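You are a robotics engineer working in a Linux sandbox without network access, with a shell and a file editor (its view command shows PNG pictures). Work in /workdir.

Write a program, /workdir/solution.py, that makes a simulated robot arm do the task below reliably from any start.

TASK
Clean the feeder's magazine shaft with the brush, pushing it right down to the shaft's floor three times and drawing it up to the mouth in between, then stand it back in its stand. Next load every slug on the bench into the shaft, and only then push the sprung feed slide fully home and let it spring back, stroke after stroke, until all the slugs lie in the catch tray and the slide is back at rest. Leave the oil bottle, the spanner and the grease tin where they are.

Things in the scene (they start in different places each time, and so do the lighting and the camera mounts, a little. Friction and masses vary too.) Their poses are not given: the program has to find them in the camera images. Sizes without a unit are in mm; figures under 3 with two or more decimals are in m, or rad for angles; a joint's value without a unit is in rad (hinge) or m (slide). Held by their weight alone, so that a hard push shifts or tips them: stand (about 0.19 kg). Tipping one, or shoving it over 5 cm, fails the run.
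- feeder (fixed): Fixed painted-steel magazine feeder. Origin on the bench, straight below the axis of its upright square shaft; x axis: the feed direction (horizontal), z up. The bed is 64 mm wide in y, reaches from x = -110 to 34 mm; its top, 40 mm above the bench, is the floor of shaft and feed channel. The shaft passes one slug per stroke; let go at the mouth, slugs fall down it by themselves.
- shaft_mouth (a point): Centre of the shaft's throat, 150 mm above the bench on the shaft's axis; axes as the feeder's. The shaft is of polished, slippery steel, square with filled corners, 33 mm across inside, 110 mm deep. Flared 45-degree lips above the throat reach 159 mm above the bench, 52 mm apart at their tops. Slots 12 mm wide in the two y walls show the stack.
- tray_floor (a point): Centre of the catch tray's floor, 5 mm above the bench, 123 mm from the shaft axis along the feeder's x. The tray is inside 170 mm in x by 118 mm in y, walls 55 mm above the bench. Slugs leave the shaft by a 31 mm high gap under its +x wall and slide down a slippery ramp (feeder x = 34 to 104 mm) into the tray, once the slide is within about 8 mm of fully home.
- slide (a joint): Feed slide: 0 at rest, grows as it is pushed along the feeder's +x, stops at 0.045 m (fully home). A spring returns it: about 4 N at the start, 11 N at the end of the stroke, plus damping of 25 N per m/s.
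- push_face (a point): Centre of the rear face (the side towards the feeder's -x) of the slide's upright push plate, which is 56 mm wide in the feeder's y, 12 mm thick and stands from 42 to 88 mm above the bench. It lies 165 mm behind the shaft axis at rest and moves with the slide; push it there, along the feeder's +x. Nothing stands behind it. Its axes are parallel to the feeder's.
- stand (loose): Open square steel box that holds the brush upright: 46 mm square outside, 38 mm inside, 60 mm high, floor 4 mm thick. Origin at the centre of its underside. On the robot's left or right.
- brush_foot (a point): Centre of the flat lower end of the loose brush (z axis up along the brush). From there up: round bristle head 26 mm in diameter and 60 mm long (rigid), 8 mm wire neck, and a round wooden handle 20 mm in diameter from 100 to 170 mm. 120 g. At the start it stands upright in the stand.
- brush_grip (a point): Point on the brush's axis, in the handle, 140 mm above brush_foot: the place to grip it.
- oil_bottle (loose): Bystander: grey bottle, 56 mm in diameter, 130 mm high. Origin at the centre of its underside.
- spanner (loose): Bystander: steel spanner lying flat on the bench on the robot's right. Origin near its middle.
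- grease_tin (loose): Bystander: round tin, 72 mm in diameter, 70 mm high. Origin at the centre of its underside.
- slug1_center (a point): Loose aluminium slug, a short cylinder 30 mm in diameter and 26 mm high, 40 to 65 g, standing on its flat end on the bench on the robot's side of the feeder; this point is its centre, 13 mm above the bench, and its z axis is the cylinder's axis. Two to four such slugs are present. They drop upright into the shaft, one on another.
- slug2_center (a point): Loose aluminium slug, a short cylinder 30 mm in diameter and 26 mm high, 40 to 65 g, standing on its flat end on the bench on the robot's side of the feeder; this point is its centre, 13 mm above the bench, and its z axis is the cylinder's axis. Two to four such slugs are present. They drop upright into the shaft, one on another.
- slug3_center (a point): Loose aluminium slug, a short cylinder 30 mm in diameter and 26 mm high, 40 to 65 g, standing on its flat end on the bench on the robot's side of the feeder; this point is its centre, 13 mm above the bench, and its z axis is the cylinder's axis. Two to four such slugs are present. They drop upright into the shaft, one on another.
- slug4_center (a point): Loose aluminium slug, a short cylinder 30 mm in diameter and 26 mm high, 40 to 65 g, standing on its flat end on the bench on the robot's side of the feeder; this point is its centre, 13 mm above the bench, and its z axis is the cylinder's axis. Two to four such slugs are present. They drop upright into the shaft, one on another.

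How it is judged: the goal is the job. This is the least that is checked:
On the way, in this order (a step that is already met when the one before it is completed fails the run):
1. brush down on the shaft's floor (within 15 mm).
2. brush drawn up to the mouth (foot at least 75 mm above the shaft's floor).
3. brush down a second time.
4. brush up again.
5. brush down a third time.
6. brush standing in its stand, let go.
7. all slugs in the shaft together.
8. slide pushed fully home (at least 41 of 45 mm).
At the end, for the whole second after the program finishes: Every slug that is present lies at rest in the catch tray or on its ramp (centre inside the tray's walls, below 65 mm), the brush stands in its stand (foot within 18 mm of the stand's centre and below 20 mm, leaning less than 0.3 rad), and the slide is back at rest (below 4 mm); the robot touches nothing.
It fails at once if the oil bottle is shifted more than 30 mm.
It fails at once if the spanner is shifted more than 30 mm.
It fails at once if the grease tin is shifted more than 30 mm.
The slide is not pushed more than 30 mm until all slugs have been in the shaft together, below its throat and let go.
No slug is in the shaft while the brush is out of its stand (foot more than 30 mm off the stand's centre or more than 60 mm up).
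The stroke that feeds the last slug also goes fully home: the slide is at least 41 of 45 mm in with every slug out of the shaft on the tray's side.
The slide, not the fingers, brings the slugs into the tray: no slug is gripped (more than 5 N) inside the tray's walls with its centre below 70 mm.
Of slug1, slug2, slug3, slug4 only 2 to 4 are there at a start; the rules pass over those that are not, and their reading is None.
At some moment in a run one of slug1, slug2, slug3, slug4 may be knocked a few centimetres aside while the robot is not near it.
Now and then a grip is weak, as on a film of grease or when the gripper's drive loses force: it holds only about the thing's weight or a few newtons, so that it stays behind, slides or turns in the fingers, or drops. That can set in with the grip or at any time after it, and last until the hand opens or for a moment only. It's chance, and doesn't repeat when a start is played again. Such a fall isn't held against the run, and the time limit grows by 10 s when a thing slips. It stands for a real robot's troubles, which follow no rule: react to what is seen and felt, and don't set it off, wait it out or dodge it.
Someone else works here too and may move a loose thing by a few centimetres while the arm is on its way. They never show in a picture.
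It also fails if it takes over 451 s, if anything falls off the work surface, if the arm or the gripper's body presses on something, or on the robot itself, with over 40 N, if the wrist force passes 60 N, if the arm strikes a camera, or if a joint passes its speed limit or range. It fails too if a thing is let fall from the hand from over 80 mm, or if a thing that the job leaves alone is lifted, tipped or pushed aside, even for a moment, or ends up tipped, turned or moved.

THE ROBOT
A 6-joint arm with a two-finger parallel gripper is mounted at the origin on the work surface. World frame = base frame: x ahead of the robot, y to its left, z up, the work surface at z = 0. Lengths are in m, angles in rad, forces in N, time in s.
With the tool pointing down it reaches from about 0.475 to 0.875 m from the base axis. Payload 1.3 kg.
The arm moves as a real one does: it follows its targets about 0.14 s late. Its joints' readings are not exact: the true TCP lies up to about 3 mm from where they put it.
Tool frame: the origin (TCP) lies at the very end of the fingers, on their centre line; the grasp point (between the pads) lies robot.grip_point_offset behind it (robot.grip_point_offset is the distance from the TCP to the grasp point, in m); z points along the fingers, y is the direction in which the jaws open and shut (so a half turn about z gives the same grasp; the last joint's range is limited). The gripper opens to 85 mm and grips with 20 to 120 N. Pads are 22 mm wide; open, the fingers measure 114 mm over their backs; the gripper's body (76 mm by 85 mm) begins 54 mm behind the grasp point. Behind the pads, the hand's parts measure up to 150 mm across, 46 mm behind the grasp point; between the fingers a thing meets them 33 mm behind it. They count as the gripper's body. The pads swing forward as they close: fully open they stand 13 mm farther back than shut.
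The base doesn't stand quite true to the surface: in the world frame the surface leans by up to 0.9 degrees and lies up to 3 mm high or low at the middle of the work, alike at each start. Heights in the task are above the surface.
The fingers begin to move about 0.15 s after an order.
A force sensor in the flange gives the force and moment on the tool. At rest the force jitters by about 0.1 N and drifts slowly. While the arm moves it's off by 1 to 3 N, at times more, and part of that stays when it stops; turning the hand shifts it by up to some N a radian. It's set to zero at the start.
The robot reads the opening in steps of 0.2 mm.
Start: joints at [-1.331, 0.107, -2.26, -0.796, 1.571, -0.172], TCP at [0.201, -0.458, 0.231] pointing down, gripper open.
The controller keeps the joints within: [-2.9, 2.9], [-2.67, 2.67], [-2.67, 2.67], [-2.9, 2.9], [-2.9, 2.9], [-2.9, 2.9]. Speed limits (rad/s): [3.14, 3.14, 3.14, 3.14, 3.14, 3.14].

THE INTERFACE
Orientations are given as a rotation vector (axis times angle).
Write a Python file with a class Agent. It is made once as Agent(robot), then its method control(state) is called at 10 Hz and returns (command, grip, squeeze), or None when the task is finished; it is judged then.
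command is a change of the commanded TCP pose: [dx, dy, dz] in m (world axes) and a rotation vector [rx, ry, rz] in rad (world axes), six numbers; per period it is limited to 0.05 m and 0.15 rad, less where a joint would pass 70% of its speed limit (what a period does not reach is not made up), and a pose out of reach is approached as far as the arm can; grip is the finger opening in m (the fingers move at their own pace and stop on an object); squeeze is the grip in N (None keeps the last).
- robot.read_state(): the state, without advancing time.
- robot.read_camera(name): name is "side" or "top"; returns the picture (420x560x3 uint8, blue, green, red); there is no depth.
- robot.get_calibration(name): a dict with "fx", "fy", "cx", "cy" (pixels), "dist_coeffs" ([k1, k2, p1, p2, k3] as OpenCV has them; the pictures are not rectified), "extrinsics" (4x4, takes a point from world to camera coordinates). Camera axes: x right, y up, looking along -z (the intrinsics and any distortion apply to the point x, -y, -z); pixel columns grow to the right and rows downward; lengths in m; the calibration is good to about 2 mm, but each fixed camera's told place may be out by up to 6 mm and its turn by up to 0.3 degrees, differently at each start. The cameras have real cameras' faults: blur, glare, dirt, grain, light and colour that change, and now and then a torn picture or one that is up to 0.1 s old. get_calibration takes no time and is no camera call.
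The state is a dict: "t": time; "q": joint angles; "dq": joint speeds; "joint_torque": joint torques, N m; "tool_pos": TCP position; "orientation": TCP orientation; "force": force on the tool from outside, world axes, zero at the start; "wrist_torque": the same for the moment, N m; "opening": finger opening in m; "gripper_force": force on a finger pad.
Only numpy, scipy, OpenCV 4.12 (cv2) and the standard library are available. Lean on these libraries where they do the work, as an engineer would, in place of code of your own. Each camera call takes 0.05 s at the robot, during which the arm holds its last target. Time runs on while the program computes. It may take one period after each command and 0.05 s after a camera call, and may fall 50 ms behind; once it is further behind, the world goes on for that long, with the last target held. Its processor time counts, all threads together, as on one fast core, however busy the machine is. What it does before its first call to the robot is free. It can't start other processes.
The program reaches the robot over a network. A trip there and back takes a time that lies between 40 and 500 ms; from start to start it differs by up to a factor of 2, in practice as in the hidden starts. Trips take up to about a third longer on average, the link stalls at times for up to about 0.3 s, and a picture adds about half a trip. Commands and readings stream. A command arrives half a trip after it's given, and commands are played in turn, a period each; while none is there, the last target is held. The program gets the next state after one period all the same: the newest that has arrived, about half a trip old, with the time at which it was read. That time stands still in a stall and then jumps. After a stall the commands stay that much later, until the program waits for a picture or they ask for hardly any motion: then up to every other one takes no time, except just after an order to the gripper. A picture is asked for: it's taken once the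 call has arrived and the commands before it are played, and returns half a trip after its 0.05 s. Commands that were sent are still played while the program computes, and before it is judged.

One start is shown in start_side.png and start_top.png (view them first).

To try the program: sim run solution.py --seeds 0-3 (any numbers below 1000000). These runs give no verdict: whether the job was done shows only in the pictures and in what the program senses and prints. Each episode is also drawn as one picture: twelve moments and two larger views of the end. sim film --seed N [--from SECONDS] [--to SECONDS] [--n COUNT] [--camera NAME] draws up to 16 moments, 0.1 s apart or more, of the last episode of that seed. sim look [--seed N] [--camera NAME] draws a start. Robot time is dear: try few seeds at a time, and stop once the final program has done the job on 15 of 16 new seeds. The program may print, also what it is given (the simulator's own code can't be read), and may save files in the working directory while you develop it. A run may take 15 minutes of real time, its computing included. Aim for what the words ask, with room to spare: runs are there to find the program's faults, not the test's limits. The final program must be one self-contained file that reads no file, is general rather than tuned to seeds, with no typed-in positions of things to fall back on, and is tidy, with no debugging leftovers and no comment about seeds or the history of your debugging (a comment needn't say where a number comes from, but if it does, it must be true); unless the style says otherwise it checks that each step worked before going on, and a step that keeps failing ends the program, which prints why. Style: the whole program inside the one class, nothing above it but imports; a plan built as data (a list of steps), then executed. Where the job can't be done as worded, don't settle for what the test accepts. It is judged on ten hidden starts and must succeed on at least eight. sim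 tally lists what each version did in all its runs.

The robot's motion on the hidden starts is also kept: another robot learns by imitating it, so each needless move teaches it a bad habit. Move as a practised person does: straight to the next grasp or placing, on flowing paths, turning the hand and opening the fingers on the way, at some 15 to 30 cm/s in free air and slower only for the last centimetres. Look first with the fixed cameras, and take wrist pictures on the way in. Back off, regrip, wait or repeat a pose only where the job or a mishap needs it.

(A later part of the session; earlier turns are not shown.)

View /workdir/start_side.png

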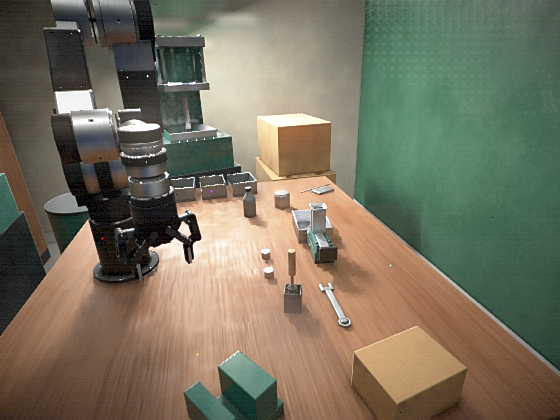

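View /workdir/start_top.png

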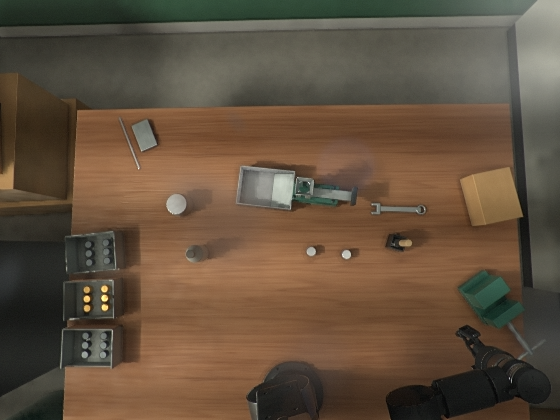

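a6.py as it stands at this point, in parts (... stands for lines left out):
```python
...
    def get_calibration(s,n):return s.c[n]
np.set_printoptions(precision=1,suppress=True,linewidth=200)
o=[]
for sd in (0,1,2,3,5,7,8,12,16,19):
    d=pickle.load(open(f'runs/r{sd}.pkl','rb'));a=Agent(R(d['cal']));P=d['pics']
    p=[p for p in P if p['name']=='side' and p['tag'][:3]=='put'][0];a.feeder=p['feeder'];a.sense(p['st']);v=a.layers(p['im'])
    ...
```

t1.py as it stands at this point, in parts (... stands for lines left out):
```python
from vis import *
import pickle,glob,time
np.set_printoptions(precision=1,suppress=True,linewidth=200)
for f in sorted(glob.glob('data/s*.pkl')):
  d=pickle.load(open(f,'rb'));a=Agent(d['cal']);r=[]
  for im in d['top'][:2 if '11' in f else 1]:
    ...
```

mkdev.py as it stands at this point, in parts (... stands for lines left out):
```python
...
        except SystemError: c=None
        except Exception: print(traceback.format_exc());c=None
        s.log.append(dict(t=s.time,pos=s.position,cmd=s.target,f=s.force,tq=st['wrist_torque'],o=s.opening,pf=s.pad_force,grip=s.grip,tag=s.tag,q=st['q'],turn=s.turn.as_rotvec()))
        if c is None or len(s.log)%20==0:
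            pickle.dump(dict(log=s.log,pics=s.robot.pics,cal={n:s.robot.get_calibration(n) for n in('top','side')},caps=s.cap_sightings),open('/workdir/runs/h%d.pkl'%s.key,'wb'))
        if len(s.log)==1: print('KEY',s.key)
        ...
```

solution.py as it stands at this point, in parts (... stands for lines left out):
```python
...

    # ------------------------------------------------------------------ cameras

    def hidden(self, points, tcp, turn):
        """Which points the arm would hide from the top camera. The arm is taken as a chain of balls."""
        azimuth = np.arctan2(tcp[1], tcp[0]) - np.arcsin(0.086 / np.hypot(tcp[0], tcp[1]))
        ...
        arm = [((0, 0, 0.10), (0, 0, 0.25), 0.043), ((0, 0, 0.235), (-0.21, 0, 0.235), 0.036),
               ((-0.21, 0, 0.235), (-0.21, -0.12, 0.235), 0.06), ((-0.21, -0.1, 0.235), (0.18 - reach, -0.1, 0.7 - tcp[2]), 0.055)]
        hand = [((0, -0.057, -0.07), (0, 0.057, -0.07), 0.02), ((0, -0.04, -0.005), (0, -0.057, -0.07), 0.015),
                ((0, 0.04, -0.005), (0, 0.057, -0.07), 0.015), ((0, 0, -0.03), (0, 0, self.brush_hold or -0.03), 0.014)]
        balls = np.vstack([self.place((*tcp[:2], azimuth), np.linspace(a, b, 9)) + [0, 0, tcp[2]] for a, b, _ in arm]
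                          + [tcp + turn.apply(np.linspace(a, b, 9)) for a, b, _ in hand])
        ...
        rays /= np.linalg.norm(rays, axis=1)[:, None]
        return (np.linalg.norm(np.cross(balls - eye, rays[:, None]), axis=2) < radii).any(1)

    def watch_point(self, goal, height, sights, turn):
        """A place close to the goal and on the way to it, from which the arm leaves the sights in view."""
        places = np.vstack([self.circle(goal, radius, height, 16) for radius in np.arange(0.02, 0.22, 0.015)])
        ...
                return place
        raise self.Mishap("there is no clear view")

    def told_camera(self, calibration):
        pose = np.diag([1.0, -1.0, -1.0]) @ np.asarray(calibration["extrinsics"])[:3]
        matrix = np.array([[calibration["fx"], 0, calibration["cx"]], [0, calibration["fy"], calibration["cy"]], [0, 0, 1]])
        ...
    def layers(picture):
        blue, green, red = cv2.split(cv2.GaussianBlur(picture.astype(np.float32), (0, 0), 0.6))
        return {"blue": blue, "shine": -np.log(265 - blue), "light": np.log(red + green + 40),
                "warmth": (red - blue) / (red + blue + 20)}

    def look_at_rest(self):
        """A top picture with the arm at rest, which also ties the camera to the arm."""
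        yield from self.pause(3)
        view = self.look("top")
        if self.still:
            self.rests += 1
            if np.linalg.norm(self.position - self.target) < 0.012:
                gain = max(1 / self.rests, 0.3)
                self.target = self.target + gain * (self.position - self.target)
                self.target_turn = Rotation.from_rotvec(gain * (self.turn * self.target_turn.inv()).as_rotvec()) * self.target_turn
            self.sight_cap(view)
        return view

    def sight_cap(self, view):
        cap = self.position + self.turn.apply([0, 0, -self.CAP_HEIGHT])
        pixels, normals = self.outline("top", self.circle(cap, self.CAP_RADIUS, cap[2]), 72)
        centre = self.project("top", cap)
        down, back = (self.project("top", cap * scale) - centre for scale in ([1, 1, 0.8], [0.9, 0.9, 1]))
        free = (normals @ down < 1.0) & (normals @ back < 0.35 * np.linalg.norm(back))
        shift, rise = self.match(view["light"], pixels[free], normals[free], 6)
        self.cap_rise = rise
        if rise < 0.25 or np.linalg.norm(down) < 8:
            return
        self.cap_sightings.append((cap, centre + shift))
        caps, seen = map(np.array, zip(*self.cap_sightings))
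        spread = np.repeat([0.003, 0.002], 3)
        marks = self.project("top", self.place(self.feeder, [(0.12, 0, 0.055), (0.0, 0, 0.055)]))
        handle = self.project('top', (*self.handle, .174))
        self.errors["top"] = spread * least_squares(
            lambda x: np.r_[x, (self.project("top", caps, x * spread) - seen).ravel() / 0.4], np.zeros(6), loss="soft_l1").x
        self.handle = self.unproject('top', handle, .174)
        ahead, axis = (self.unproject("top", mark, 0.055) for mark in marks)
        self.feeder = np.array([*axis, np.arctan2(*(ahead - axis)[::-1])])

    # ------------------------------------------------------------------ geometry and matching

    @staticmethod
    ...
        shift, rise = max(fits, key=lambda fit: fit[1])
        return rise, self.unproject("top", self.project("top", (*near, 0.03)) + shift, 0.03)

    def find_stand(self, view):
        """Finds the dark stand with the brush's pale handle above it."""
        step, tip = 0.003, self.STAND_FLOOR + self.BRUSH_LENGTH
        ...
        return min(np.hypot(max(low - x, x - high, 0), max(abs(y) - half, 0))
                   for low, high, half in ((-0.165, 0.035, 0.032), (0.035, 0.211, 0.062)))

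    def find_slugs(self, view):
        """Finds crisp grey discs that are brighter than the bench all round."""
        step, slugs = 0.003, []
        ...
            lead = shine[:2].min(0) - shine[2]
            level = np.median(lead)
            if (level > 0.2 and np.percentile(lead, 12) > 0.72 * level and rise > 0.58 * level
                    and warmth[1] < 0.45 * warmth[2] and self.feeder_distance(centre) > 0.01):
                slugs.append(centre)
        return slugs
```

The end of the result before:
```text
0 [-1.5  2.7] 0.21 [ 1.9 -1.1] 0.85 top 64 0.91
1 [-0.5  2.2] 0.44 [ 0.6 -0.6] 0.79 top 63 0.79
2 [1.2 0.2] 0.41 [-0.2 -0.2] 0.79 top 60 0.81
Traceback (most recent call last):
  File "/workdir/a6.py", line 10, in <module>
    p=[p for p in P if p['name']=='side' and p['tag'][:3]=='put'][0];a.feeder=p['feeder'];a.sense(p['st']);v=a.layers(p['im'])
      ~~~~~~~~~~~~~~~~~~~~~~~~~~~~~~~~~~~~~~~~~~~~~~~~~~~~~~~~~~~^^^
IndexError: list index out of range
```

```bash
cd /workdir; sed -i 's/(0,1,2,3,5,7,8,12,16,19)/(0,1,2,5,7,8,12,16,19,19)/' a6.py; python3 a6.py
```

View /workdir/z.png

```text
0 [-1.5  2.7] 0.21 [ 1.9 -1.1] 0.85 top 64 0.91
1 [-0.5  2.2] 0.44 [ 0.6 -0.6] 0.79 top 63 0.79
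2 [1.2 0.2] 0.41 [-0.2 -0.2] 0.79 top 60 0.81
5 [-1.   0.1] 0.42 [0.  0.5] 0.84 top 58 0.93
7 [-1.1  0.1] 0.21 [0.3 0.4] 0.66 top 56 0.92
8 [-0.1  1.8] 0.33 [0.8 0.8] 0.63 top 59 0.63
12 [-2.1  0.9] 0.37 [-0.4 -0.4] 0.84 top 62 0.86
16 [0.3 1.9] 0.37 [-0.6 -0.8] 0.79 top 67 0.78
19 [-0.1  1.9] 0.31 [0.2 1.2] 0.75 top 56 1.03
19 [-0.1  1.9] 0.31 [0.2 1.2] 0.75 top 56 1.03
```

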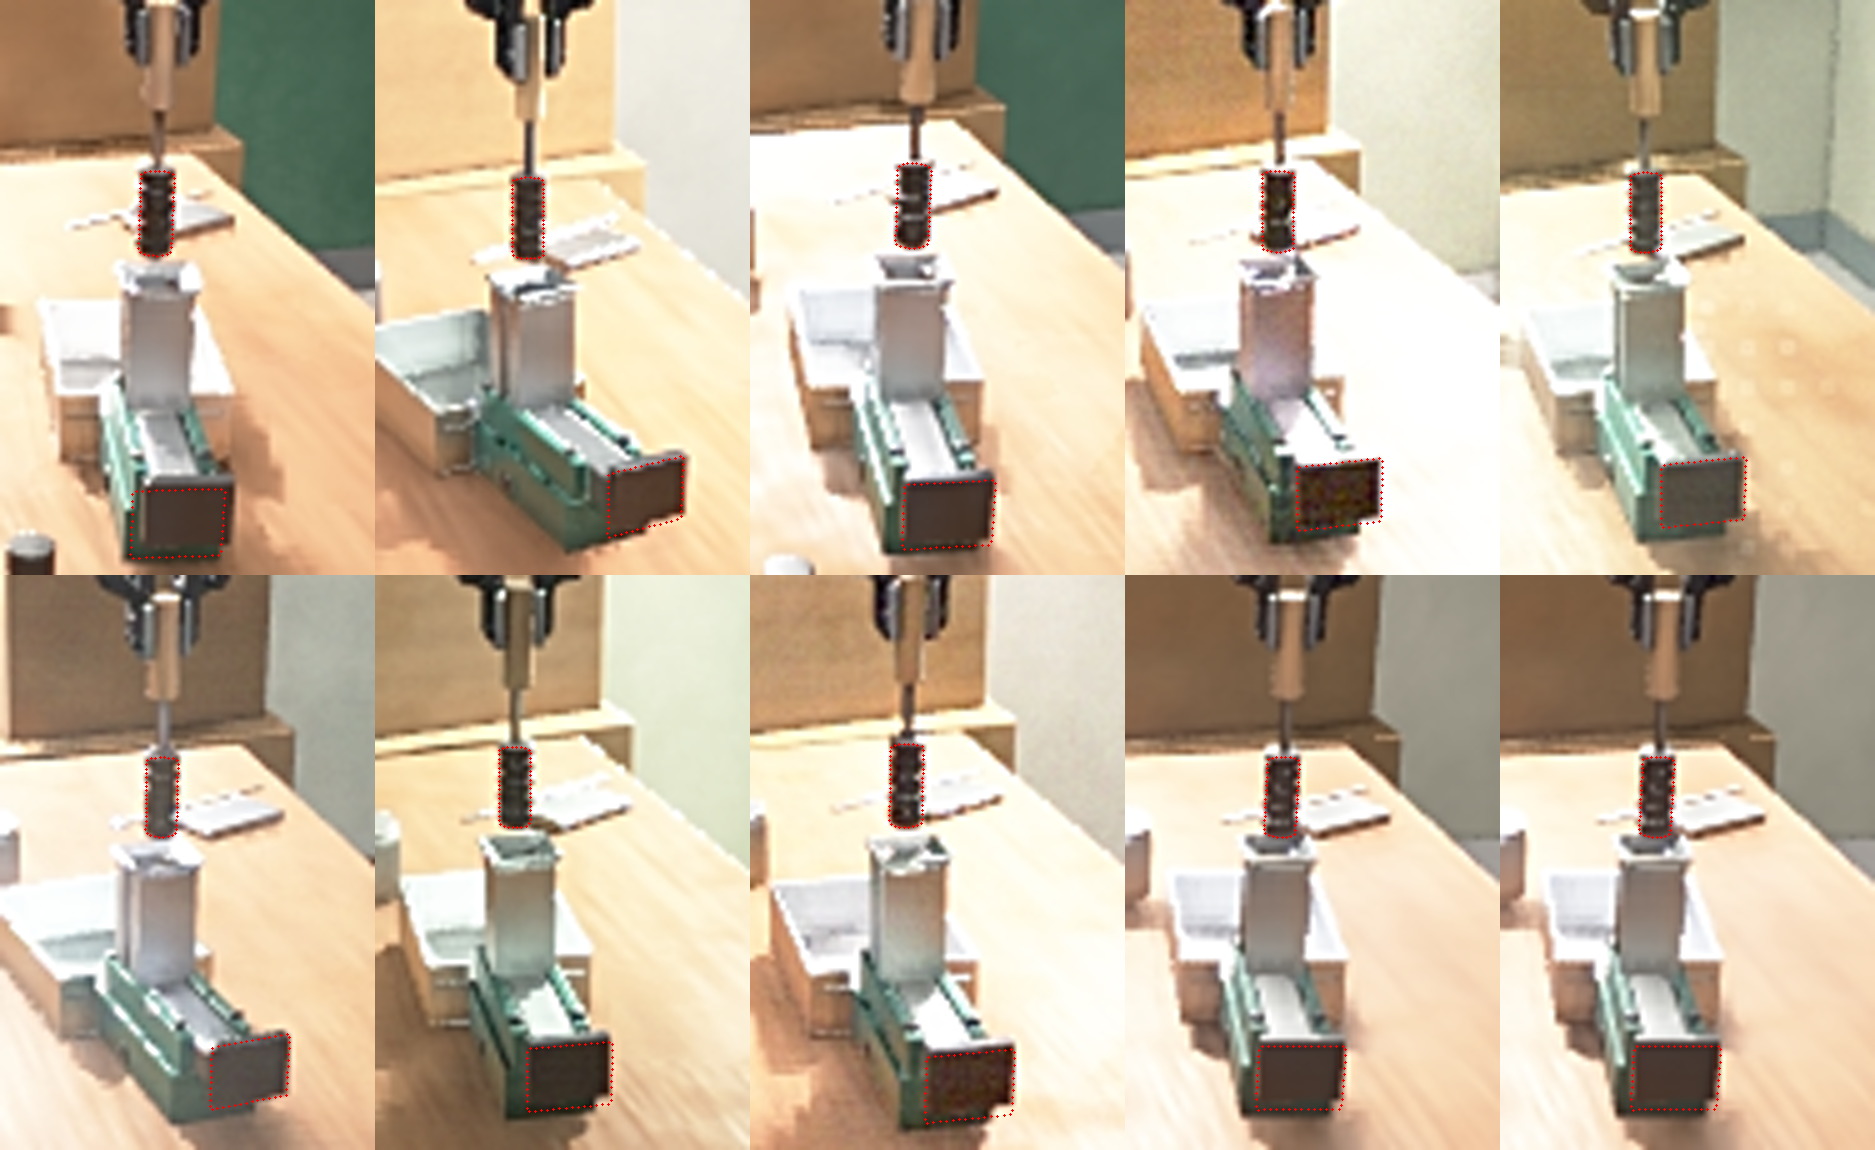

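```bash
cd /workdir; cp solution.py v1.py; python3 - <<'E'
s=open('v1.py').read()
def cut(a,b):
    i=s.index(a);j=s.index(b,i) if b else len(s);return s[i:j]
head='''from collections import deque
from itertools import product

import cv2
import numpy as np
from scipy.ndimage import map_coordinates, maximum_filter, uniform_filter1d
from scipy.optimize import least_squares, minimize
from scipy.spatial.transform import Rotation


class Agent:
    """Brushes out the feeder's shaft, loads the slugs and feeds them into the catch tray.

    Everything is worked out in the bench frame: the world frame, levelled to the bench.
    A step of the plan is a generator that yields one command per period. It raises Mishap
    when a check fails, and is then started again from whatever state things are in.
    """

    class Mishap(Exception):
        """A step did not work; the message says why."""

    PERIOD = 0.1
    TRIES = 4

    # The work cell, as measured by touch and with the top camera.
    BENCH_HEIGHT, BENCH_LEAN = 0.011, (-0.0055, 0.0140, 0.0)
    CAP_HEIGHT, CAP_RADIUS = 0.281, 0.0312    # the round cap on top of the wrist, above the TCP
    SENSOR_HEIGHT = 0.213                     # the force sensor, above the TCP
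    HALF_FINGER = 0.0123

    # The part of the bench that is searched.
    CORNER, EXTENT = np.array([0.25, -0.55]), np.array([0.768, 1.1])

    # The things. The feeder's parts are boxes: (from x, to x, half width, height).
    FEEDER_PARTS = ((-0.165, -0.110, 0.028, 0.088), (-0.110, 0.035, 0.032, 0.074),
                    (-0.029, 0.029, 0.029, 0.160), (0.035, 0.211, 0.062, 0.055))
    SHAFT_FLOOR, THROAT, LIPS = 0.040, 0.150, 0.159
    PUSH_FACE, TRAVEL = -0.165, 0.045
    STAND_FLOOR, STAND_RIM = 0.004, 0.060
    BRUSH_LENGTH, HANDLE_RADIUS, HEAD_RADIUS = 0.170, 0.010, 0.013
    SLUG_RADIUS, SLUG_HEIGHT = 0.015, 0.026

    # The way they are handled.
    BRUSH_HOLD, SLUG_HOLD = 0.128, 0.012      # TCP above the underside of the thing held
    MOST_SAG = 0.038                          # how far the brush can slide down and still be held
    PUSH_HEIGHT = 0.066
    OPEN, SQUEEZE = 0.056, 20.0
    FAST, ACCELERATION = 0.28, 0.7
    MARGIN = 0.010

    def __init__(self, robot):
        self.robot = robot
        self.lean = Rotation.from_rotvec(self.BENCH_LEAN)
        self.origin = np.array([0.0, 0.0, self.BENCH_HEIGHT])
        self.cameras = {name: self.told_camera(robot.get_calibration(name)) for name in ("top", "side")}
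        self.errors = {name: np.zeros(6) for name in self.cameras}
        self.cap_sightings = []
        self.rests = 0
        self.commands = None
        self.loads = deque(maxlen=12)         # the latest forces and moments at the wrist
        self.grip = 0.085
        self.held = None                      # width of the thing in the hand
        self.hold = 0.0                       # how far it reaches below the TCP
        self.aside = np.zeros(2)              # where its axis lies from the TCP's
        self.brush_place = "stand"
        self.floor = None                     # TCP height at which the brush meets the shaft's floor
        self.brush_seen = None                # where the side camera sees an unslipped brush
        self.slugs, self.total, self.loaded = [], 0, 0
        self.home = None                      # how far to push to bring the slide to its stop
        self.extra_strokes = 0

    # ------------------------------------------------------------------ the plan

    def control(self, state):
        self.sense(state)
        self.loads.append(self.load)
        if self.commands is None:
            self.target, self.target_turn, self.aim = self.position, self.turn, self.turn
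            self.commands = self.execute([
                ("survey the bench", self.survey),
                ("take the brush", self.take_brush),
                ("bring the brush to the shaft", self.enter_shaft),
                ("scrub the shaft", self.scrub),
                ("scrub the shaft again", self.scrub),
                ("scrub the shaft a third time", lambda: self.scrub(withdraw=True)),
                ("stand the brush in its stand", self.stow_brush),
                ("count the slugs", self.count_slugs),
            ])
        command = next(self.commands, None)
        return None if command is None else (command, self.grip, self.SQUEEZE)

    def execute(self, plan):
        """Runs the steps in turn. A step may return further steps, which then come next."""
        while plan:
            name, step = plan.pop(0)
            for _ in range(self.TRIES):
                try:
                    plan[:0] = (yield from step()) or []
                    break
                except self.Mishap as mishap:
                    print(f"{self.time:.1f} s, {name}: {mishap}.")
            else:
                print(f"Giving up: could not {name} in {self.TRIES} tries.")
                return
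        print(f"Done after {self.time:.1f} s: shaft brushed, {self.loaded} slugs fed into the tray.")

    def survey(self):
        yield from self.pause(1)
        top, side = self.look("top"), self.look("side")
        self.find_feeder(top, side)
        self.empty_shaft = self.shaft_green(top)
        self.find_brush(top)
        self.find_bystanders(top)
        self.update_slugs(top)

    # ------------------------------------------------------------------ the brush

    def take_brush(self):
        """Grips the brush where it stands, in its stand or in the shaft."""
        self.let_go(0.07)
        if self.brush_place == "shaft":
            yield from self.pause(3)
            yield from self.travel(self.on_feeder(0, 0, self.SHAFT_FLOOR + self.BRUSH_HOLD), speed=0.1)
            yield from self.grasp(2 * self.HANDLE_RADIUS, self.BRUSH_HOLD)
        else:
            tip = self.STAND_FLOOR + self.BRUSH_LENGTH
            yield from self.watch(self.stand, ((0.034, 0.03), (0.015, tip)), tip + 0.03, self.find_brush, self.upright())
            yield from self.travel((*self.brush, tip + 0.01), [((*self.brush, self.STAND_FLOOR + self.BRUSH_HOLD), 0.12, 0)])
            self.grip = 0.0
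            yield from self.look_at_rest()
            yield from self.grasp(2 * self.HANDLE_RADIUS, self.BRUSH_HOLD, self.brush)
        self.floor = None

    def enter_shaft(self):
        if self.held is None:
            yield from self.take_brush()
        if self.brush_place != "shaft":
            yield from self.travel((*self.feeder[:2] - self.aside, self.hold + self.LIPS + 0.028))
            self.brush_place = "shaft"
            yield from self.look_at_rest()
        self.check_sag()
        yield from self.seat(self.feeder[:2], self.THROAT)

    def scrub(self, withdraw=False):
        """Pushes the brush down to the shaft's floor and draws it up to the mouth, or right out."""
        if self.held is None:
            yield from self.take_brush()
        yield from self.push_brush_down()
        if self.hold > self.BRUSH_HOLD + 0.008:
            yield from self.take_brush()
        height = self.LIPS + 0.028 if withdraw else self.THROAT - 0.004
        yield from self.move([((*self.feeder[:2] - self.aside, self.hold + height), 0.18, 0)], self.dropped)
        if self.lowest > (self.floor or np.inf) + 0.003:
            raise self.Mishap("the brush did not reach the floor")
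        if self.check_sag():
            raise self.Mishap("the brush has slid down in the fingers")

    def push_brush_down(self):
        axis = self.feeder[:2] - self.aside
        self.lowest = np.inf
        if self.floor is not None:
            yield from self.move([((*axis, self.floor + 0.007), 0.16, 0), ((*axis, self.floor), 0.03, 0)])
            yield from self.pause(2)
            return
        expected = self.SHAFT_FLOOR + self.hold
        yield from self.move([((*axis, expected + self.hold_doubt + 0.006), 0.16, 0), ((*axis, expected + self.hold_doubt), 0.03, 0)])
        calm = self.calm_load()
        felt = yield from self.move([((*axis, self.SHAFT_FLOOR + self.BRUSH_HOLD - 0.008), 0.005, 0)],
                                    lambda: self.load[2] - calm[2] > 4 and self.position[2] < expected + self.hold_doubt + 0.001)
        if not felt:
            self.check_grip()
            self.hold = self.BRUSH_HOLD + self.MOST_SAG
            yield from self.take_brush()
            raise self.Mishap("the brush gives way in the fingers")
        self.floor = self.position[2] + 0.0003
        sag = self.floor - self.SHAFT_FLOOR - self.hold
        self.hold += sag
        if self.brush_seen is None:
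            self.brush_seen = self.brush_sag - sag

    def check_sag(self):
        """Sees from the side whether the brush has slid down in the fingers, and allows for it."""
        side = self.look("side")
        self.check_grip()
        self.brush_sag = self.measure_sag(side)
        sag = self.brush_sag - (self.brush_seen or 0)
        self.hold_doubt = 0.004
        if sag < (0.008 if self.brush_seen is None else 0.005):
            return False
        self.hold, self.hold_doubt, self.floor = self.hold + sag, 0.007, None
        self.brush_sag -= sag
        return True

    def stow_brush(self):
        if self.held is None:
            yield from self.take_brush()
        lead = self.brush - self.stand
        yield from self.watch(self.stand, ((0.034, 0.03),), self.hold + self.STAND_RIM + self.MOST_SAG + self.MARGIN, self.find_stand)
        self.check_grip()
        self.brush = self.stand + lead
        yield from self.seat(self.brush, self.STAND_RIM)
        self.brush_place = "stand"
        down = self.hold + self.STAND_FLOOR + 0.0025
        yield from self.move([((*self.target[:2], down + 0.006), 0.1, 0), ((*self.target[:2], down), 0.03, 0)])
        self.let_go(self.OPEN)
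        top = yield from self.look_at_rest()
        self.update_slugs(top)
        if np.linalg.norm(self.fit_stand(top, self.stand, 4)[1] - self.brush) > 0.01:
            raise self.Mishap("the stand has shifted")

    # ------------------------------------------------------------------ the slugs

    def count_slugs(self):
        """Plans to load the slugs that are still out, or else to feed them."""
        if self.loaded < self.total:
            return [("load a slug", self.load_slug)] * (self.total - self.loaded) + [("count the slugs", self.count_slugs)]
        if self.loaded < 2:
            yield from self.search_bench()
            if self.loaded == self.total:
                raise self.Mishap("there are too few slugs to be seen")
            return [("count the slugs", self.count_slugs)]
        return [("push the slide home", self.stroke)] * self.loaded + [("empty the shaft", self.check_feeder)]

    def search_bench(self):
        """Moves the arm aside and looks over the whole bench on the robot's side of the feeder."""
        middle = self.feeder[:2] * 0.72
        yield from self.travel(self.watch_point(middle, self.circle(middle, 0.23, 0.0) * [0.5, 1, 1] + [middle[0] / 2, 0, 0], 0.22, self.upright()), turn=self.upright())
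        self.update_slugs((yield from self.look_at_rest()))

    def load_slug(self):
        if self.held is None:
            yield from self.take_slug()
        yield from self.seat(self.feeder[:2], self.THROAT, self.upright())
        self.let_go(0.044)
        self.loaded += 1
        yield from self.pause(3)

    def take_slug(self):
        self.let_go(self.OPEN)
        if not self.slugs:
            yield from self.search_bench()
        if not self.slugs:
            raise self.Mishap("a slug is missing")
        slug = min(self.slugs, key=lambda slug: np.linalg.norm(slug - self.target[:2]))

        def relocate(view):
            near = [seen for seen in self.update_slugs(view) if np.linalg.norm(seen - slug) < 0.06]
            if not near:
                raise self.Mishap("the slug is not where it was")
            return min(near, key=lambda seen: np.linalg.norm(seen - slug))

        slug = yield from self.watch(slug, ((0.026, self.SLUG_HEIGHT),), 0.06, relocate, self.roomy_turn(slug), settle=False)
        yield from self.travel((*slug, self.SLUG_HEIGHT + 0.008), [((*slug, self.SLUG_HOLD), 0.08, 0)], self.roomy_turn(slug))
        yield from self.grasp(2 * self.SLUG_RADIUS, self.SLUG_HOLD, slug)
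        self.slugs = [other for other in self.slugs if other is not slug]

    def roomy_turn(self, slug):
        """The turn of the hand that has room around a slug and is closest to the usual one."""
        def merit(angle):
            room = self.clearance(np.array([[*slug, self.SLUG_HOLD]]), self.upright(angle))[0]
            return min(room, self.MARGIN) - 0.001 * abs(angle)
        return self.upright(max(np.radians(np.arange(-90, 91, 10)), key=merit))

    # ------------------------------------------------------------------ the slide

    def stroke(self):
        """Pushes the slide with the closed fingers until its stop is felt, and lets it back."""
        rest = self.PUSH_FACE - self.HALF_FINGER
        forward = self.place((0, 0, self.feeder[2]), (1, 0, 0))

        def at(depth):
            return self.on_feeder(rest + depth, 0, self.PUSH_HEIGHT)

        def resistance():
            return (calm - self.load)[:3] @ forward

        if np.linalg.norm(self.target - at(0)) > 0.02:
            self.grip = 0.0
            yield from self.travel(at(-0.012), turn=self.upright())
            self.home = self.home or self.TRAVEL + 0.006
        yield from self.pause(1)
        calm = self.calm_load() if self.loaded_calm is None else self.loaded_calm
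        self.loaded_calm = calm
        yield from self.move([(at(0.002), 0.04, 0), (at(self.home - 0.007), 0.07, 0), (at(self.home), 0.03, 0)], lambda: resistance() > 25)
        for _ in range(5):
            yield from self.settle(lambda: resistance() > 16 and (self.position - at(0)) @ forward > self.TRAVEL - 0.005)
            if resistance() > 15:
                break
            self.home += 0.0015
            yield from self.move([(at(self.home), 0.02, 0)])
        felt, depth = resistance() > 15, (self.position - at(0)) @ forward
        print("stroke", round(resistance(), 1), round(depth * 1e3, 1), self.home)
        yield from self.move([(at(-0.006), 0.09, 0)])
        if not felt or depth < self.TRAVEL - 0.005:
            raise self.Mishap(f"the slide went in {depth * 1000:.0f} mm" + (" and stuck" if felt else " and met no stop"))

    loaded_calm = None

    def check_feeder(self):
        """Takes the hand away, and sees that the shaft is empty and the slide back at rest."""
        yield from self.travel(self.on_feeder(self.PUSH_FACE - 0.06, 0, self.PUSH_HEIGHT + 0.05))
        top = yield from self.look_at_rest()
        print("green", self.empty_shaft, self.shaft_green(top), "slide", self.slide_depth(top))
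        if self.empty_shaft > 0.03 and self.shaft_green(top) < 0.5 * self.empty_shaft or self.slide_depth(top) > 0.005:
            self.extra_strokes += 1
            if self.extra_strokes > 2:
                raise self.Mishap("the shaft is not empty or the slide has not come back")
            return [("push the slide home", self.stroke), ("empty the shaft", self.check_feeder)]

    # ------------------------------------------------------------------ handling

    def grasp(self, width, hold, centre=None):
        """Closes the fingers on a thing. The jaws centre it one way; the other way it stays where it stood."""
        self.grip = 0.0
        for _ in range(15):
            if self.pad_force > 10 or self.opening < width - 0.006:
                break
            yield from self.pause(1)
        if abs(self.opening - width) > 0.005:
            closed = self.opening
            self.let_go(self.OPEN)
            yield from self.pause(4)
            raise self.Mishap(f"the fingers closed to {closed * 1000:.0f} mm")
        along = self.turn.apply([1, 0, 0])[:2]
        self.aside = np.zeros(2) if centre is None else along * ((centre - self.position[:2]) @ along)
        self.held, self.hold, self.hold_doubt = width, hold, 0.004

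    def let_go(self, opening):
        self.grip, self.held, self.hold, self.aside = opening, None, 0.0, np.zeros(2)

    def dropped(self):
        return self.held is not None and self.opening < self.held - 0.006

    def check_grip(self):
        if self.dropped():
            self.let_go(self.OPEN)
            raise self.Mishap("it has slipped out of the fingers")

    def seat(self, centre, rim, turn=None):
        """Lowers the thing in the hand just into an opening, and feels that it has gone in."""
        if turn is not None:
            self.aside = (turn * self.aim.inv()).apply((*self.aside, 0))[:2]
        seated = self.hold + rim - 0.0025
        axis = centre - self.aside
        yield from self.travel((*axis, seated + 0.022), [((*axis, seated + 0.008), 0.08, 0), ((*axis, seated), 0.03, 0)], turn)
        calm = self.calm_load()
        for _ in range(6):
            yield from self.settle()
            self.check_grip()
            force, moment = np.split(self.load - calm, 2)
            sideways = np.array([-moment[1], moment[0]]) / (self.SENSOR_HEIGHT + self.hold)
            print("seat", force.round(1), moment.round(2))
            if force[2] < 4:
                if np.linalg.norm(sideways) > 0.7:
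                    self.aside = self.aside - 0.001 * sideways / np.linalg.norm(sideways)
                return
            moment = moment + np.cross((0, 0, self.SENSOR_HEIGHT + self.hold), force)
            touch = np.array([-moment[1], moment[0]])
            self.aside = self.aside + 0.002 * touch / np.linalg.norm(touch)
            axis = centre - self.aside
            yield from self.move([((*self.target[:2], seated + 0.006), 0.05, 0.002), ((*axis, seated + 0.006), 0.05, 0.002), ((*axis, seated), 0.03, 0)])
        yield from self.move([((*axis, seated + 0.02), 0.08, 0)])
        raise self.Mishap("it does not go in")

    def watch(self, goal, rings, height, find, turn=None, settle=True):
        """Stops just short of a thing, leaving it in view, and finds it; failing that, farther off."""
        for slack in (0.0, 0.045, 0.09):
            sights = np.vstack([self.circle(goal, radius + slack, level, 12) for radius, level in rings])
            yield from self.travel(self.watch_point(goal, sights, height, turn or self.aim), turn=turn)
            view = (yield from self.look_at_rest()) if settle else self.look("top")
            try:
                return find(view)
            except self.Mishap as mishap:
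                failure = mishap
                print("watch failed", mishap)
        raise failure

    # ------------------------------------------------------------------ motion

    def sense(self, state):
        level = self.lean.inv()
        self.time = state["t"]
        self.position = level.apply(state["tool_pos"] - self.origin)
        self.turn = level * Rotation.from_rotvec(state["orientation"])
        self.load = level.apply([state["force"], state["wrist_torque"]]).ravel()
        self.opening, self.pad_force = state["opening"], state["gripper_force"]
        self.still = np.abs(state["dq"]).max() < 0.02
        self.lowest = min(getattr(self, "lowest", np.inf), self.position[2])

    def calm_load(self):
        """What the wrist has read of late, before the contact to come."""
        return np.median(self.loads, axis=0)

    def upright(self, angle=0.0):
        """The hand pointing down, its jaws across the feed direction or at an angle to that."""
        yaw = (self.feeder[2] + np.pi / 4) % np.pi - 5 * np.pi / 4
        return Rotation.from_euler("xz", [np.pi, yaw + angle])

    def command(self, target, turn):
        change = self.lean.apply([target - self.target, (turn * self.target_turn.inv()).as_rotvec()]).ravel()
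        self.target, self.target_turn = target, turn
        return change

    def pause(self, periods):
        for _ in range(periods):
            yield np.zeros(6)

    def settle(self, done=None):
        """Waits for the readings to show that the arm has played all its commands."""
        for _ in range(20):
            if done is not None and done() or self.still and np.linalg.norm(self.position - self.target) < 0.009:
                return
            yield from self.pause(1)

    def path(self, stops):
        """Points and speed limits along stops (point, speed up to it, rounding of its corner)."""
        corners = np.array([self.target] + [point for point, _, _ in stops], float)
        legs = np.diff(corners, axis=0)
        lengths = np.linalg.norm(legs, axis=1) + 1e-9
        pieces, limits = [corners[:1]], [0.0]
        for k, (_, speed, rounding) in enumerate(stops):
            cut = 0 if k + 1 == len(stops) else min(rounding, (0.5 if k else 0.9) * lengths[k], 0.5 * lengths[k + 1])
            entry = corners[k + 1] - legs[k] * cut / lengths[k]
            piece = np.linspace(pieces[-1][-1], entry, int(np.linalg.norm(entry - pieces[-1][-1]) / 0.001) + 3)[1:]
            if cut > 0:
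                leave = corners[k + 1] + legs[k + 1] * cut / lengths[k + 1]
                u = np.linspace(0, 1, int(cut / 0.0005) + 3)[1:, None]
                piece = np.vstack([piece, (1 - u) ** 2 * entry + 2 * u * (1 - u) * corners[k + 1] + u ** 2 * leave])
            pieces.append(piece)
            limits += [speed] * len(piece)
        points = np.vstack(pieces)
        distinct = np.r_[True, np.linalg.norm(np.diff(points, axis=0), axis=1) > 1e-7]
        return points[distinct], np.array(limits)[distinct]

    def move(self, stops, stop=None):
        """Flows through the stops, turning to the aim on the way. Returns True if stop() cut it short."""
        points, speeds = self.path(stops)
        if len(points) < 3:
            points, speeds = np.array([self.target] * 3), np.ones(3)
        steps = np.diff(points, axis=0)
        gaps = np.linalg.norm(steps, axis=1) + 1e-9
        bend = np.linalg.norm(np.diff(steps / gaps[:, None], axis=0), axis=1) / np.maximum(gaps[1:], 0.0005)
        speeds[1:-1] = np.minimum(speeds[1:-1], np.sqrt(1.5 * self.ACCELERATION / (bend + 1e-6)))
        speeds[[0, -1]] = 0
        ramp = 2 * self.ACCELERATION * np.r_[0, np.cumsum(gaps)]
        squared = np.minimum(np.minimum.accumulate(speeds ** 2 - ramp) + ramp,
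                             np.minimum.accumulate((speeds ** 2 + ramp)[::-1])[::-1] - ramp)
        speeds = np.sqrt(np.maximum(squared, 1e-10))
        times = np.r_[0, np.cumsum(2 * gaps / (speeds[1:] + speeds[:-1]))]
        first_turn = self.target_turn
        twist = (self.aim * first_turn.inv()).as_rotvec()
        count = int(np.ceil(max(times[-1], 1.7 * np.linalg.norm(twist)) / self.PERIOD))
        for share in np.arange(1, count + 1) / count:
            if stop is not None and stop():
                return True
            point = np.array([np.interp(share * times[-1], times, points[:, axis]) for axis in range(3)])
            turned = np.clip(share / 0.75, 0, 1)
            yield self.command(point, Rotation.from_rotvec(twist * turned ** 2 * (3 - 2 * turned)) * first_turn)
        return False

    def travel(self, goal, tail=(), turn=None, speed=FAST):
        """Takes the lowest arc that keeps clear of everything to a goal, and flows on into the tail."""
        start, goal = self.target, np.array(goal, float)
        first_turn, self.aim = self.aim, turn or self.aim
        twist = (self.aim * first_turn.inv()).as_rotvec()
        turns = [Rotation.from_rotvec(twist * share) * first_turn for share in np.linspace(0, 1, 2 + int(np.linalg.norm(twist) / 0.4))]
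        line = np.linspace(start, goal, 20)
        radii = np.linalg.norm(line[:, :2], axis=1)
        rises = np.arange(0, 0.25, 0.025)
        best = None
        for up, down in sorted(product(rises, rises), key=lambda r: sum(r) + np.linalg.norm(goal - start + [0, 0, r[1] - r[0]])):
            ends = start + [0, 0, up], goal + [0, 0, down]
            stops = [(ends[0], speed, 0.08)] if up else []
            if radii.min() < min(0.42, radii[0] - 0.02, radii[-1] - 0.02):
                middle = np.mean(ends, axis=0)
                stops.append(((*middle[:2] * 0.48 / np.linalg.norm(middle[:2]), middle[2]), speed, 0.3))
            stops += [(ends[1], speed, 0.08)] * bool(down) + [(goal, speed, 0.02)] + list(tail)
            points = self.path(stops)[0][::6]
            away = np.min([np.linalg.norm(points[:, :2] - end[:2], axis=1) for end in (start, goal)], axis=0)
            points, away = points[away > 0.003], away[away > 0.003]
            room = min((self.clearance(points, t) - np.minimum(away, self.MARGIN)).min(initial=1) for t in turns)
            if best is None or room > best[0] + 0.001 or room >= 0:
                best = room, stops
            if room >= 0:
                break
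        yield from self.move(best[1], self.dropped)
        self.check_grip()

    def clearance(self, tcps, turn):
        """For each place of the TCP, how far the hand and its load keep from the things on the bench."""
        half = max(self.grip, self.held or 0) / 2
        back = 0.013 * (half / 0.0425) ** 2
        finger = [(0.011, half, back), (0.011, half + 0.012, back), (0.013, half + 0.023, 0.042),
                  (0.019, half + 0.03, 0.053), (0.019, 0.059 + 0.38 * half, 0.065)]
        hand = [(x * across, y * side, -height) for x, y, height in finger for across in (-1, 0, 1) for side in (-1, 1)]
        hand = np.vstack([hand, self.circle((0, 0), 0.046, -0.073, 12), self.circle((0, 0), 0.02, -0.052, 4)])
        if self.held is not None:
            sag = self.MOST_SAG if self.hold > 0.05 else 0
            hand = np.vstack([hand, self.circle((0, 0), self.SLUG_RADIUS, self.hold + sag, 8)])
        points = tcps[:, None] + turn.apply(hand)
        rounds = [(self.stand, 0.033, self.STAND_RIM)] + [(centre, 0.038, 0.13) for centre in self.bystanders]
        rounds += [(slug, self.SLUG_RADIUS, self.SLUG_HEIGHT) for slug in self.slugs]
        if self.brush_place == "stand" and self.hold < 0.05:
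            rounds.append((self.brush, self.HANDLE_RADIUS, self.STAND_FLOOR + self.BRUSH_LENGTH))
        gaps = [np.maximum(np.linalg.norm(points[..., :2] - centre, axis=-1) - radius, points[..., 2] - height)
                for centre, radius, height in rounds]
        return np.min(gaps + [self.feeder_distance(points)], axis=(0, 2))

    def feeder_distance(self, points):
        x, y, z = np.moveaxis(self.place((0, 0, -self.feeder[2]), np.subtract(points, (*self.feeder[:2], 0))), -1, 0)
        return np.min([np.max([low - x, x - high, np.abs(y) - half, z - height], axis=0)
                       for low, high, half, height in self.FEEDER_PARTS], axis=0)

    # ------------------------------------------------------------------ cameras

'''
cams=cut("    def told_camera(","    def look_at_rest")
cams=cams.replace('''"warmth": (red - blue) / (red + blue + 20)}''','''"warmth": (red - blue) / (red + blue + 20), "green": (green - red) / (green + red + 40)}''')
cams+='''    def look_at_rest(self):
        """A top picture with the arm at rest, which also ties the commands and the camera to the arm's readings."""
        yield from self.pause(3)
        view = self.look("top")
        if self.still and np.linalg.norm(self.position - self.target) < 0.012:
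            self.rests += 1
            gain = max(1 / self.rests, 0.25)
            self.target = self.target + gain * (self.position - self.target)
            self.target_turn = Rotation.from_rotvec(gain * (self.turn * self.target_turn.inv()).as_rotvec()) * self.target_turn
            self.sight_cap(view)
        return view

    def sight_cap(self, view):
        """Corrects the top camera's told pose by where it sees the wrist's cap."""
        cap = self.position + self.turn.apply([0, 0, -self.CAP_HEIGHT])
        pixels, normals = self.outline("top", self.circle(cap, self.CAP_RADIUS, cap[2]), 72)
        centre = self.project("top", cap)
        hand, forearm = (self.project("top", cap * scale) - centre for scale in ([1, 1, 0.8], [0.9, 0.9, 1]))
        free = (normals @ hand < 1.0) & (normals @ forearm < 0.35 * np.linalg.norm(forearm))
        shift, rise = self.match(view["light"], pixels[free], normals[free], 6)
        if rise < 0.2 or np.linalg.norm(hand) < 8:
            return
        self.cap_sightings.append((cap, centre + shift, 0.2 / rise ** 1.5))
        caps, seen, noise = map(np.array, zip(*self.cap_sightings))
        marks = [self.on_feeder(0, 0, 0.055), self.on_feeder(0.2, 0, 0.055), (*self.stand, 0.03), (*self.brush, 0.1)]
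        pixels = self.project("top", marks)
        spread = np.repeat([0.003, 0.002], 3)
        self.errors["top"] = spread * least_squares(
            lambda x: np.r_[x, ((self.project("top", caps, x * spread) - seen) / noise[:, None]).ravel()], np.zeros(6)).x
        axis, ahead, self.stand, self.brush = (self.unproject("top", pixel, mark[2]) for pixel, mark in zip(pixels, marks))
        self.feeder = np.array([*axis, np.arctan2(*(ahead - axis)[::-1])])

'''
hid=cut("    def hidden(","    def watch_point").replace("self.brush_hold or -0.03","self.hold or -0.03")
hid+='''    def watch_point(self, goal, sights, height, turn):
        """A place close to the goal and on the way to it, from which the arm leaves the sights in view."""
        places = np.vstack([self.circle(goal, radius, level, 16) for radius in 0.02 * 1.2 ** np.arange(19)
                            for level in height + np.array([0, 0.04, 0.09, 0.15])])
        reach = np.linalg.norm(places[:, :2], axis=1)
        places = places[(reach > 0.42) & (reach < 0.8) & (np.abs(places[:, 1]) < 0.48)]
        places = places[self.clearance(places, turn) > self.MARGIN - 0.001]
        cost = np.linalg.norm(places[:, :2] - self.target[:2], axis=1) + 1.7 * np.linalg.norm(places - (*goal, height), axis=1)
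        for place in places[np.argsort(cost)]:
            if not self.hidden(sights, place, turn).any():
                return place
        raise self.Mishap("there is no clear view")

'''
geo=cut("    # ------------------------------------------------------------------ geometry","    def find_stand")
find='''    def find_brush(self, view):
        """Finds the dark stand with the brush's pale handle above it."""
        step, tip = 0.003, self.STAND_FLOOR + self.BRUSH_LENGTH
        dark = -self.spots(self.plan_view(view["light"], 0.03, step), 8.7, 14)
        pale = cv2.dilate(self.spots(self.plan_view(view["light"], tip, step), 3, 6.7), np.ones((3, 3)))
        fits = [(0, None, None)]
        for near in self.peaks(np.minimum(dark, 2 * pale), step, 0.03, 6):
            if abs(near[1]) < 0.5 and self.feeder_distance((*near, 0)) > 0.02 and not self.out_of_view(near, 0.025, 0.03):
                stand_rise, stand = self.fit_stand(view, near, 3)
                handle_rise, handle = self.fit_disc(view["light"], stand, self.HANDLE_RADIUS, tip, 3)
                fits.append((stand_rise * handle_rise, stand, handle))
        score, stand, handle = max(fits, key=lambda fit: fit[0])
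        print("brush", round(score, 3), np.round(stand, 4), np.round(handle, 4))
        if score < 0.02:
            raise self.Mishap("the brush is not to be seen in its stand")
        self.stand, self.brush = stand, (stand + handle) / 2

    def find_stand(self, view):
        """Finds the empty stand near where it was."""
        step = 0.003
        dark = -self.spots(self.plan_view(view["light"], 0.03, step), 8.7, 14)
        fits = [self.fit_stand(view, near, 3) for near in [self.stand, *self.peaks(dark, step, 0.03, 12)]
                if np.linalg.norm(near - self.stand) < 0.08]
        rise, stand = max(fits, key=lambda fit: fit[0])
        print("stand", rise, (stand - self.stand).round(4))
        if rise < 0.1 or self.out_of_view(stand, 0.027, 0.03):
            raise self.Mishap("the stand is not to be seen")
        self.stand = stand

    def find_bystanders(self, view):
        """Finds the oil bottle and the grease tin: the two big grey discs."""
        step = 0.003
        grey = -self.spots(self.plan_view(view["warmth"], 0.06, step), 9.5, 17)
        self.bystanders = [near for near in self.peaks(grey, step, 0.04, 20)
                           if abs(near[1]) < 0.48 and near[0] > 0.35 and self.feeder_distance((*near, 0)) > 0.04
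                           and np.linalg.norm(near - self.stand) > 0.05][:2]

    def out_of_view(self, centre, radius, height):
        return self.hidden(self.circle(centre, radius, height, 8), self.position, self.turn).any()

    def update_slugs(self, view):
        """Brings the list of slugs on the bench up to date, and returns those that are in view."""
        seen = [slug for slug in self.find_slugs(view) if not self.out_of_view(slug, 0.01, self.SLUG_HEIGHT)]
        unseen = [slug for slug in self.slugs if self.out_of_view(slug, 0.026, self.SLUG_HEIGHT)
                  and all(np.linalg.norm(slug - other) > 0.028 for other in seen)]
        self.slugs = seen + unseen
        self.total = max(self.total, self.loaded + len(seen))
        return seen

'''
find+=cut("    def find_slugs",None).replace("self.feeder_distance(centre)","self.feeder_distance((*centre, 0))")
find+='''
    def measure_sag(self, view):
        """How far below its expected place the side camera sees the brush's dark head."""
        plate = self.box(self.feeder, (self.PUSH_FACE, -0.028, 0.042), (self.PUSH_FACE, 0.028, 0.088))
        if self.plate_shift is None:
            self.plate_shift = self.match(view["light"], *self.outline("side", plate), 4)[0]
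        foot = self.position[2] - self.hold
        heights = np.arange(self.LIPS + 0.009, foot + 0.085, 0.001)
        axis = self.project("side", np.c_[np.tile(self.position[:2] + self.aside, (len(heights), 1)), heights]) + self.plate_shift
        profiles = [sum(weight * self.sample(view["light"], axis + (offset + column, 0))
                        for column, weight in ((-6, 0.5), (-2.2, -0.5), (2.2, -0.5), (6, 0.5)))
                    for offset in np.arange(-3, 3.1, 0.5)]
        darkness = max(profiles, key=np.sum)
        level = uniform_filter1d(darkness, 10).max()
        sags = np.arange(-0.012, self.MOST_SAG + 0.008, 0.001)
        head = np.abs(heights - (foot + 0.031 - sags[:, None])) < 0.0285
        sag = sags[np.argmax(head @ (darkness - level / 2))]
        print("sag", round(sag * 1e3), round(level, 2))
        if level < 0.2:
            raise self.Mishap("the brush's head is not to be seen")
        return sag

    plate_shift = None

    def shaft_green(self, view):
        """How much of the green bed shows down the shaft: a slug in it hides the bed."""
        down, lips = (self.sample(view["green"], self.project("top", self.circle(self.feeder, radius, self.THROAT)))
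                      for radius in (0.007, 0.021))
        return down.mean() - np.median(lips)

    def slide_depth(self, view):
        """How far from its rest the slide's dark plate is seen."""
        depths = np.arange(-0.004, self.TRAVEL, 0.001)
        lines = [[[self.on_feeder(self.PUSH_FACE + depth + x, y, 0.088) for y in (-0.012, 0, 0.012)] for depth in depths]
                 for x in (-0.004, 0.006, 0.016)]
        behind, plate, bar = self.sample(view["light"], self.project("top", lines)).mean(2)
        return depths[np.argmax(behind + bar - 2 * plate)]
'''
open('solution.py','w').write(head+cams+hid+geo+find)
E
sed -i 's/f=s.force,/f=s.load[:3],/; s/len(s.log)%20==0/len(s.log)%10==0/' mkdev.py
cat > t2.py <<'E'
from solution import *
import pickle,glob,time
class R:
    def __init__(s,c):s.c=c
    def get_calibration(s,n):return s.c[n]
np.set_printoptions(precision=3,suppress=True,linewidth=200)
for f in sorted(glob.glob('data/s*.pkl')):
  d=pickle.load(open(f,'rb'))
  for k in range(2 if '11' in f else 1):
    a=Agent(R(d['cal']));a.sense(d['st']);t,s=a.layers(d['top'][k]),a.layers(d['side'][k])
    try:
        a.find_feeder(t,s);print(f[6:8],end=' ');a.find_brush(t);a.find_bystanders(t);a.update_slugs(t);print('    %.2f'%a.feeder_fit,a.feeder,'g %.3f'%a.shaft_green(t),'sl %.3f'%a.slide_depth(t),*a.bystanders,a.total)
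    except a.Mishap as m:print(f,m,a.feeder,a.feeder_fit)
E
python3 t2.py
```

```text
00 brush 0.116 [0.478 0.357] [0.476 0.359]
    2.23 [ 0.653 -0.022  1.386] g 0.177 sl 0.002 [ 0.493 -0.301] [0.592 0.374] 4
01 brush 0.19 [0.468 0.309] [0.469 0.307]
    2.55 [0.64  0.052 1.741] g 0.169 sl 0.006 [0.565 0.377] [ 0.454 -0.325] 3
02 brush 0.218 [0.463 0.338] [0.462 0.341]
    1.80 [ 0.644 -0.019  1.414] g 0.242 sl -0.004 [0.595 0.38 ] [ 0.481 -0.313] 3
03 brush 0.224 [0.485 0.301] [0.485 0.305]
    1.98 [ 0.634 -0.029  1.601] g 0.063 sl 0.009 [ 0.448 -0.334] [0.58  0.374] 4
04 brush 0.129 [0.492 0.333] [0.493 0.336]
    1.78 [0.655 0.004 1.408] g 0.077 sl 0.000 [0.577 0.374] [ 0.472 -0.328] 2
05 brush 0.093 [ 0.444 -0.335] [ 0.444 -0.333]
    2.28 [0.652 0.031 1.479] g 0.133 sl 0.001 [0.445 0.362] [0.598 0.368] 2
06 brush 0.209 [ 0.498 -0.322] [ 0.5  -0.32]
    2.47 [ 0.644 -0.016  1.525] g 0.233 sl 0.003 [0.583 0.359] [0.478 0.308] 3
07 brush 0.2 [0.488 0.324] [0.487 0.326]
    2.27 [0.649 0.039 1.468] g 0.170 sl 0.000 [0.577 0.359] [ 0.46  -0.304] 4
08 brush 0.238 [ 0.491 -0.34 ] [ 0.489 -0.339]
    1.89 [0.639 0.045 1.679] g 0.092 sl -0.001 [0.571 0.377] [0.448 0.326] 4
09 brush 0.165 [ 0.489 -0.301] [ 0.489 -0.299]
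    2.06 [ 0.662 -0.018  1.671] g 0.140 sl 0.001 [0.586 0.365] [0.451 0.332] 4
10 brush 0.132 [0.466 0.357] [0.467 0.361]
    1.98 [ 0.658 -0.027  1.435] g 0.216 sl 0.002 [0.598 0.38 ] [ 0.472 -0.343] 3
11 brush 0.045 [ 0.443 -0.303] [ 0.442 -0.305]
    1.03 [0.626 0.    1.392] g 0.000 sl -0.002 [0.805 0.47 ] [0.49  0.341] 2
11 brush 0.031 [ 0.443 -0.303] [ 0.442 -0.305]
    0.65 [ 0.597 -0.319  4.709] g -0.004 sl 0.000 [0.49  0.341] [0.568 0.356] 1
12 brush 0.121 [0.49  0.355] [0.494 0.355]
    2.34 [0.636 0.048 1.443] g 0.185 sl 0.001 [0.595 0.368] [ 0.46  -0.337] 4
13 brush 0.09 [0.503 0.363] [0.503 0.367]
    2.10 [0.665 0.042 1.476] g 0.135 sl -0.002 [ 0.454 -0.295] [0.619 0.38 ] 2
14 brush 0.134 [ 0.475 -0.322] [ 0.478 -0.321]
    2.25 [ 0.652 -0.008  1.709] g 0.136 sl 0.000 [0.466 0.341] [0.598 0.365] 4
15 brush 0.12 [ 0.475 -0.348] [ 0.477 -0.348]
    2.48 [0.65  0.036 1.393] g 0.148 sl 0.000 [0.586 0.368] [0.469 0.365] 4
16 brush 0.097 [0.436 0.342] [0.439 0.346]
    2.54 [ 0.641 -0.011  1.508] g 0.124 sl 0.002 [0.592 0.359] [ 0.472 -0.361] 3
17 brush 0.078 [ 0.448 -0.329] [ 0.449 -0.327]
    2.63 [ 0.648 -0.027  1.52 ] g 0.247 sl 0.002 [0.583 0.377] [0.478 0.308] 2
18 brush 0.116 [ 0.499 -0.319] [ 0.5   -0.315]
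    1.83 [0.642 0.025 1.406] g 0.232 sl 0.000 [0.601 0.356] [0.472 0.314] 4
19 brush 0.192 [ 0.465 -0.311] [ 0.466 -0.31 ]
    2.24 [0.648 0.048 1.404] g 0.151 sl -0.001 [0.592 0.362] [0.463 0.362] 4
20 brush 0.096 [ 0.464 -0.359] [ 0.463 -0.361]
    2.14 [ 0.638 -0.007  1.574] g 0.187 sl 0.008 [0.58  0.365] [0.481 0.326] 4
21 brush 0.167 [ 0.484 -0.294] [ 0.481 -0.292]
    1.83 [0.659 0.018 1.412] g 0.192 sl 0.000 [0.586 0.359] [0.505 0.356] 4
22 brush 0.151 [ 0.465 -0.302] [ 0.464 -0.303]
    2.53 [ 0.639 -0.033  1.627] g 0.198 sl 0.003 [0.592 0.368] [0.442 0.335] 2
23 brush 0.146 [0.486 0.324] [0.484 0.325]
    2.43 [0.65  0.012 1.419] g 0.152 sl 0.001 [0.589 0.371] [ 0.478 -0.304] 4
```

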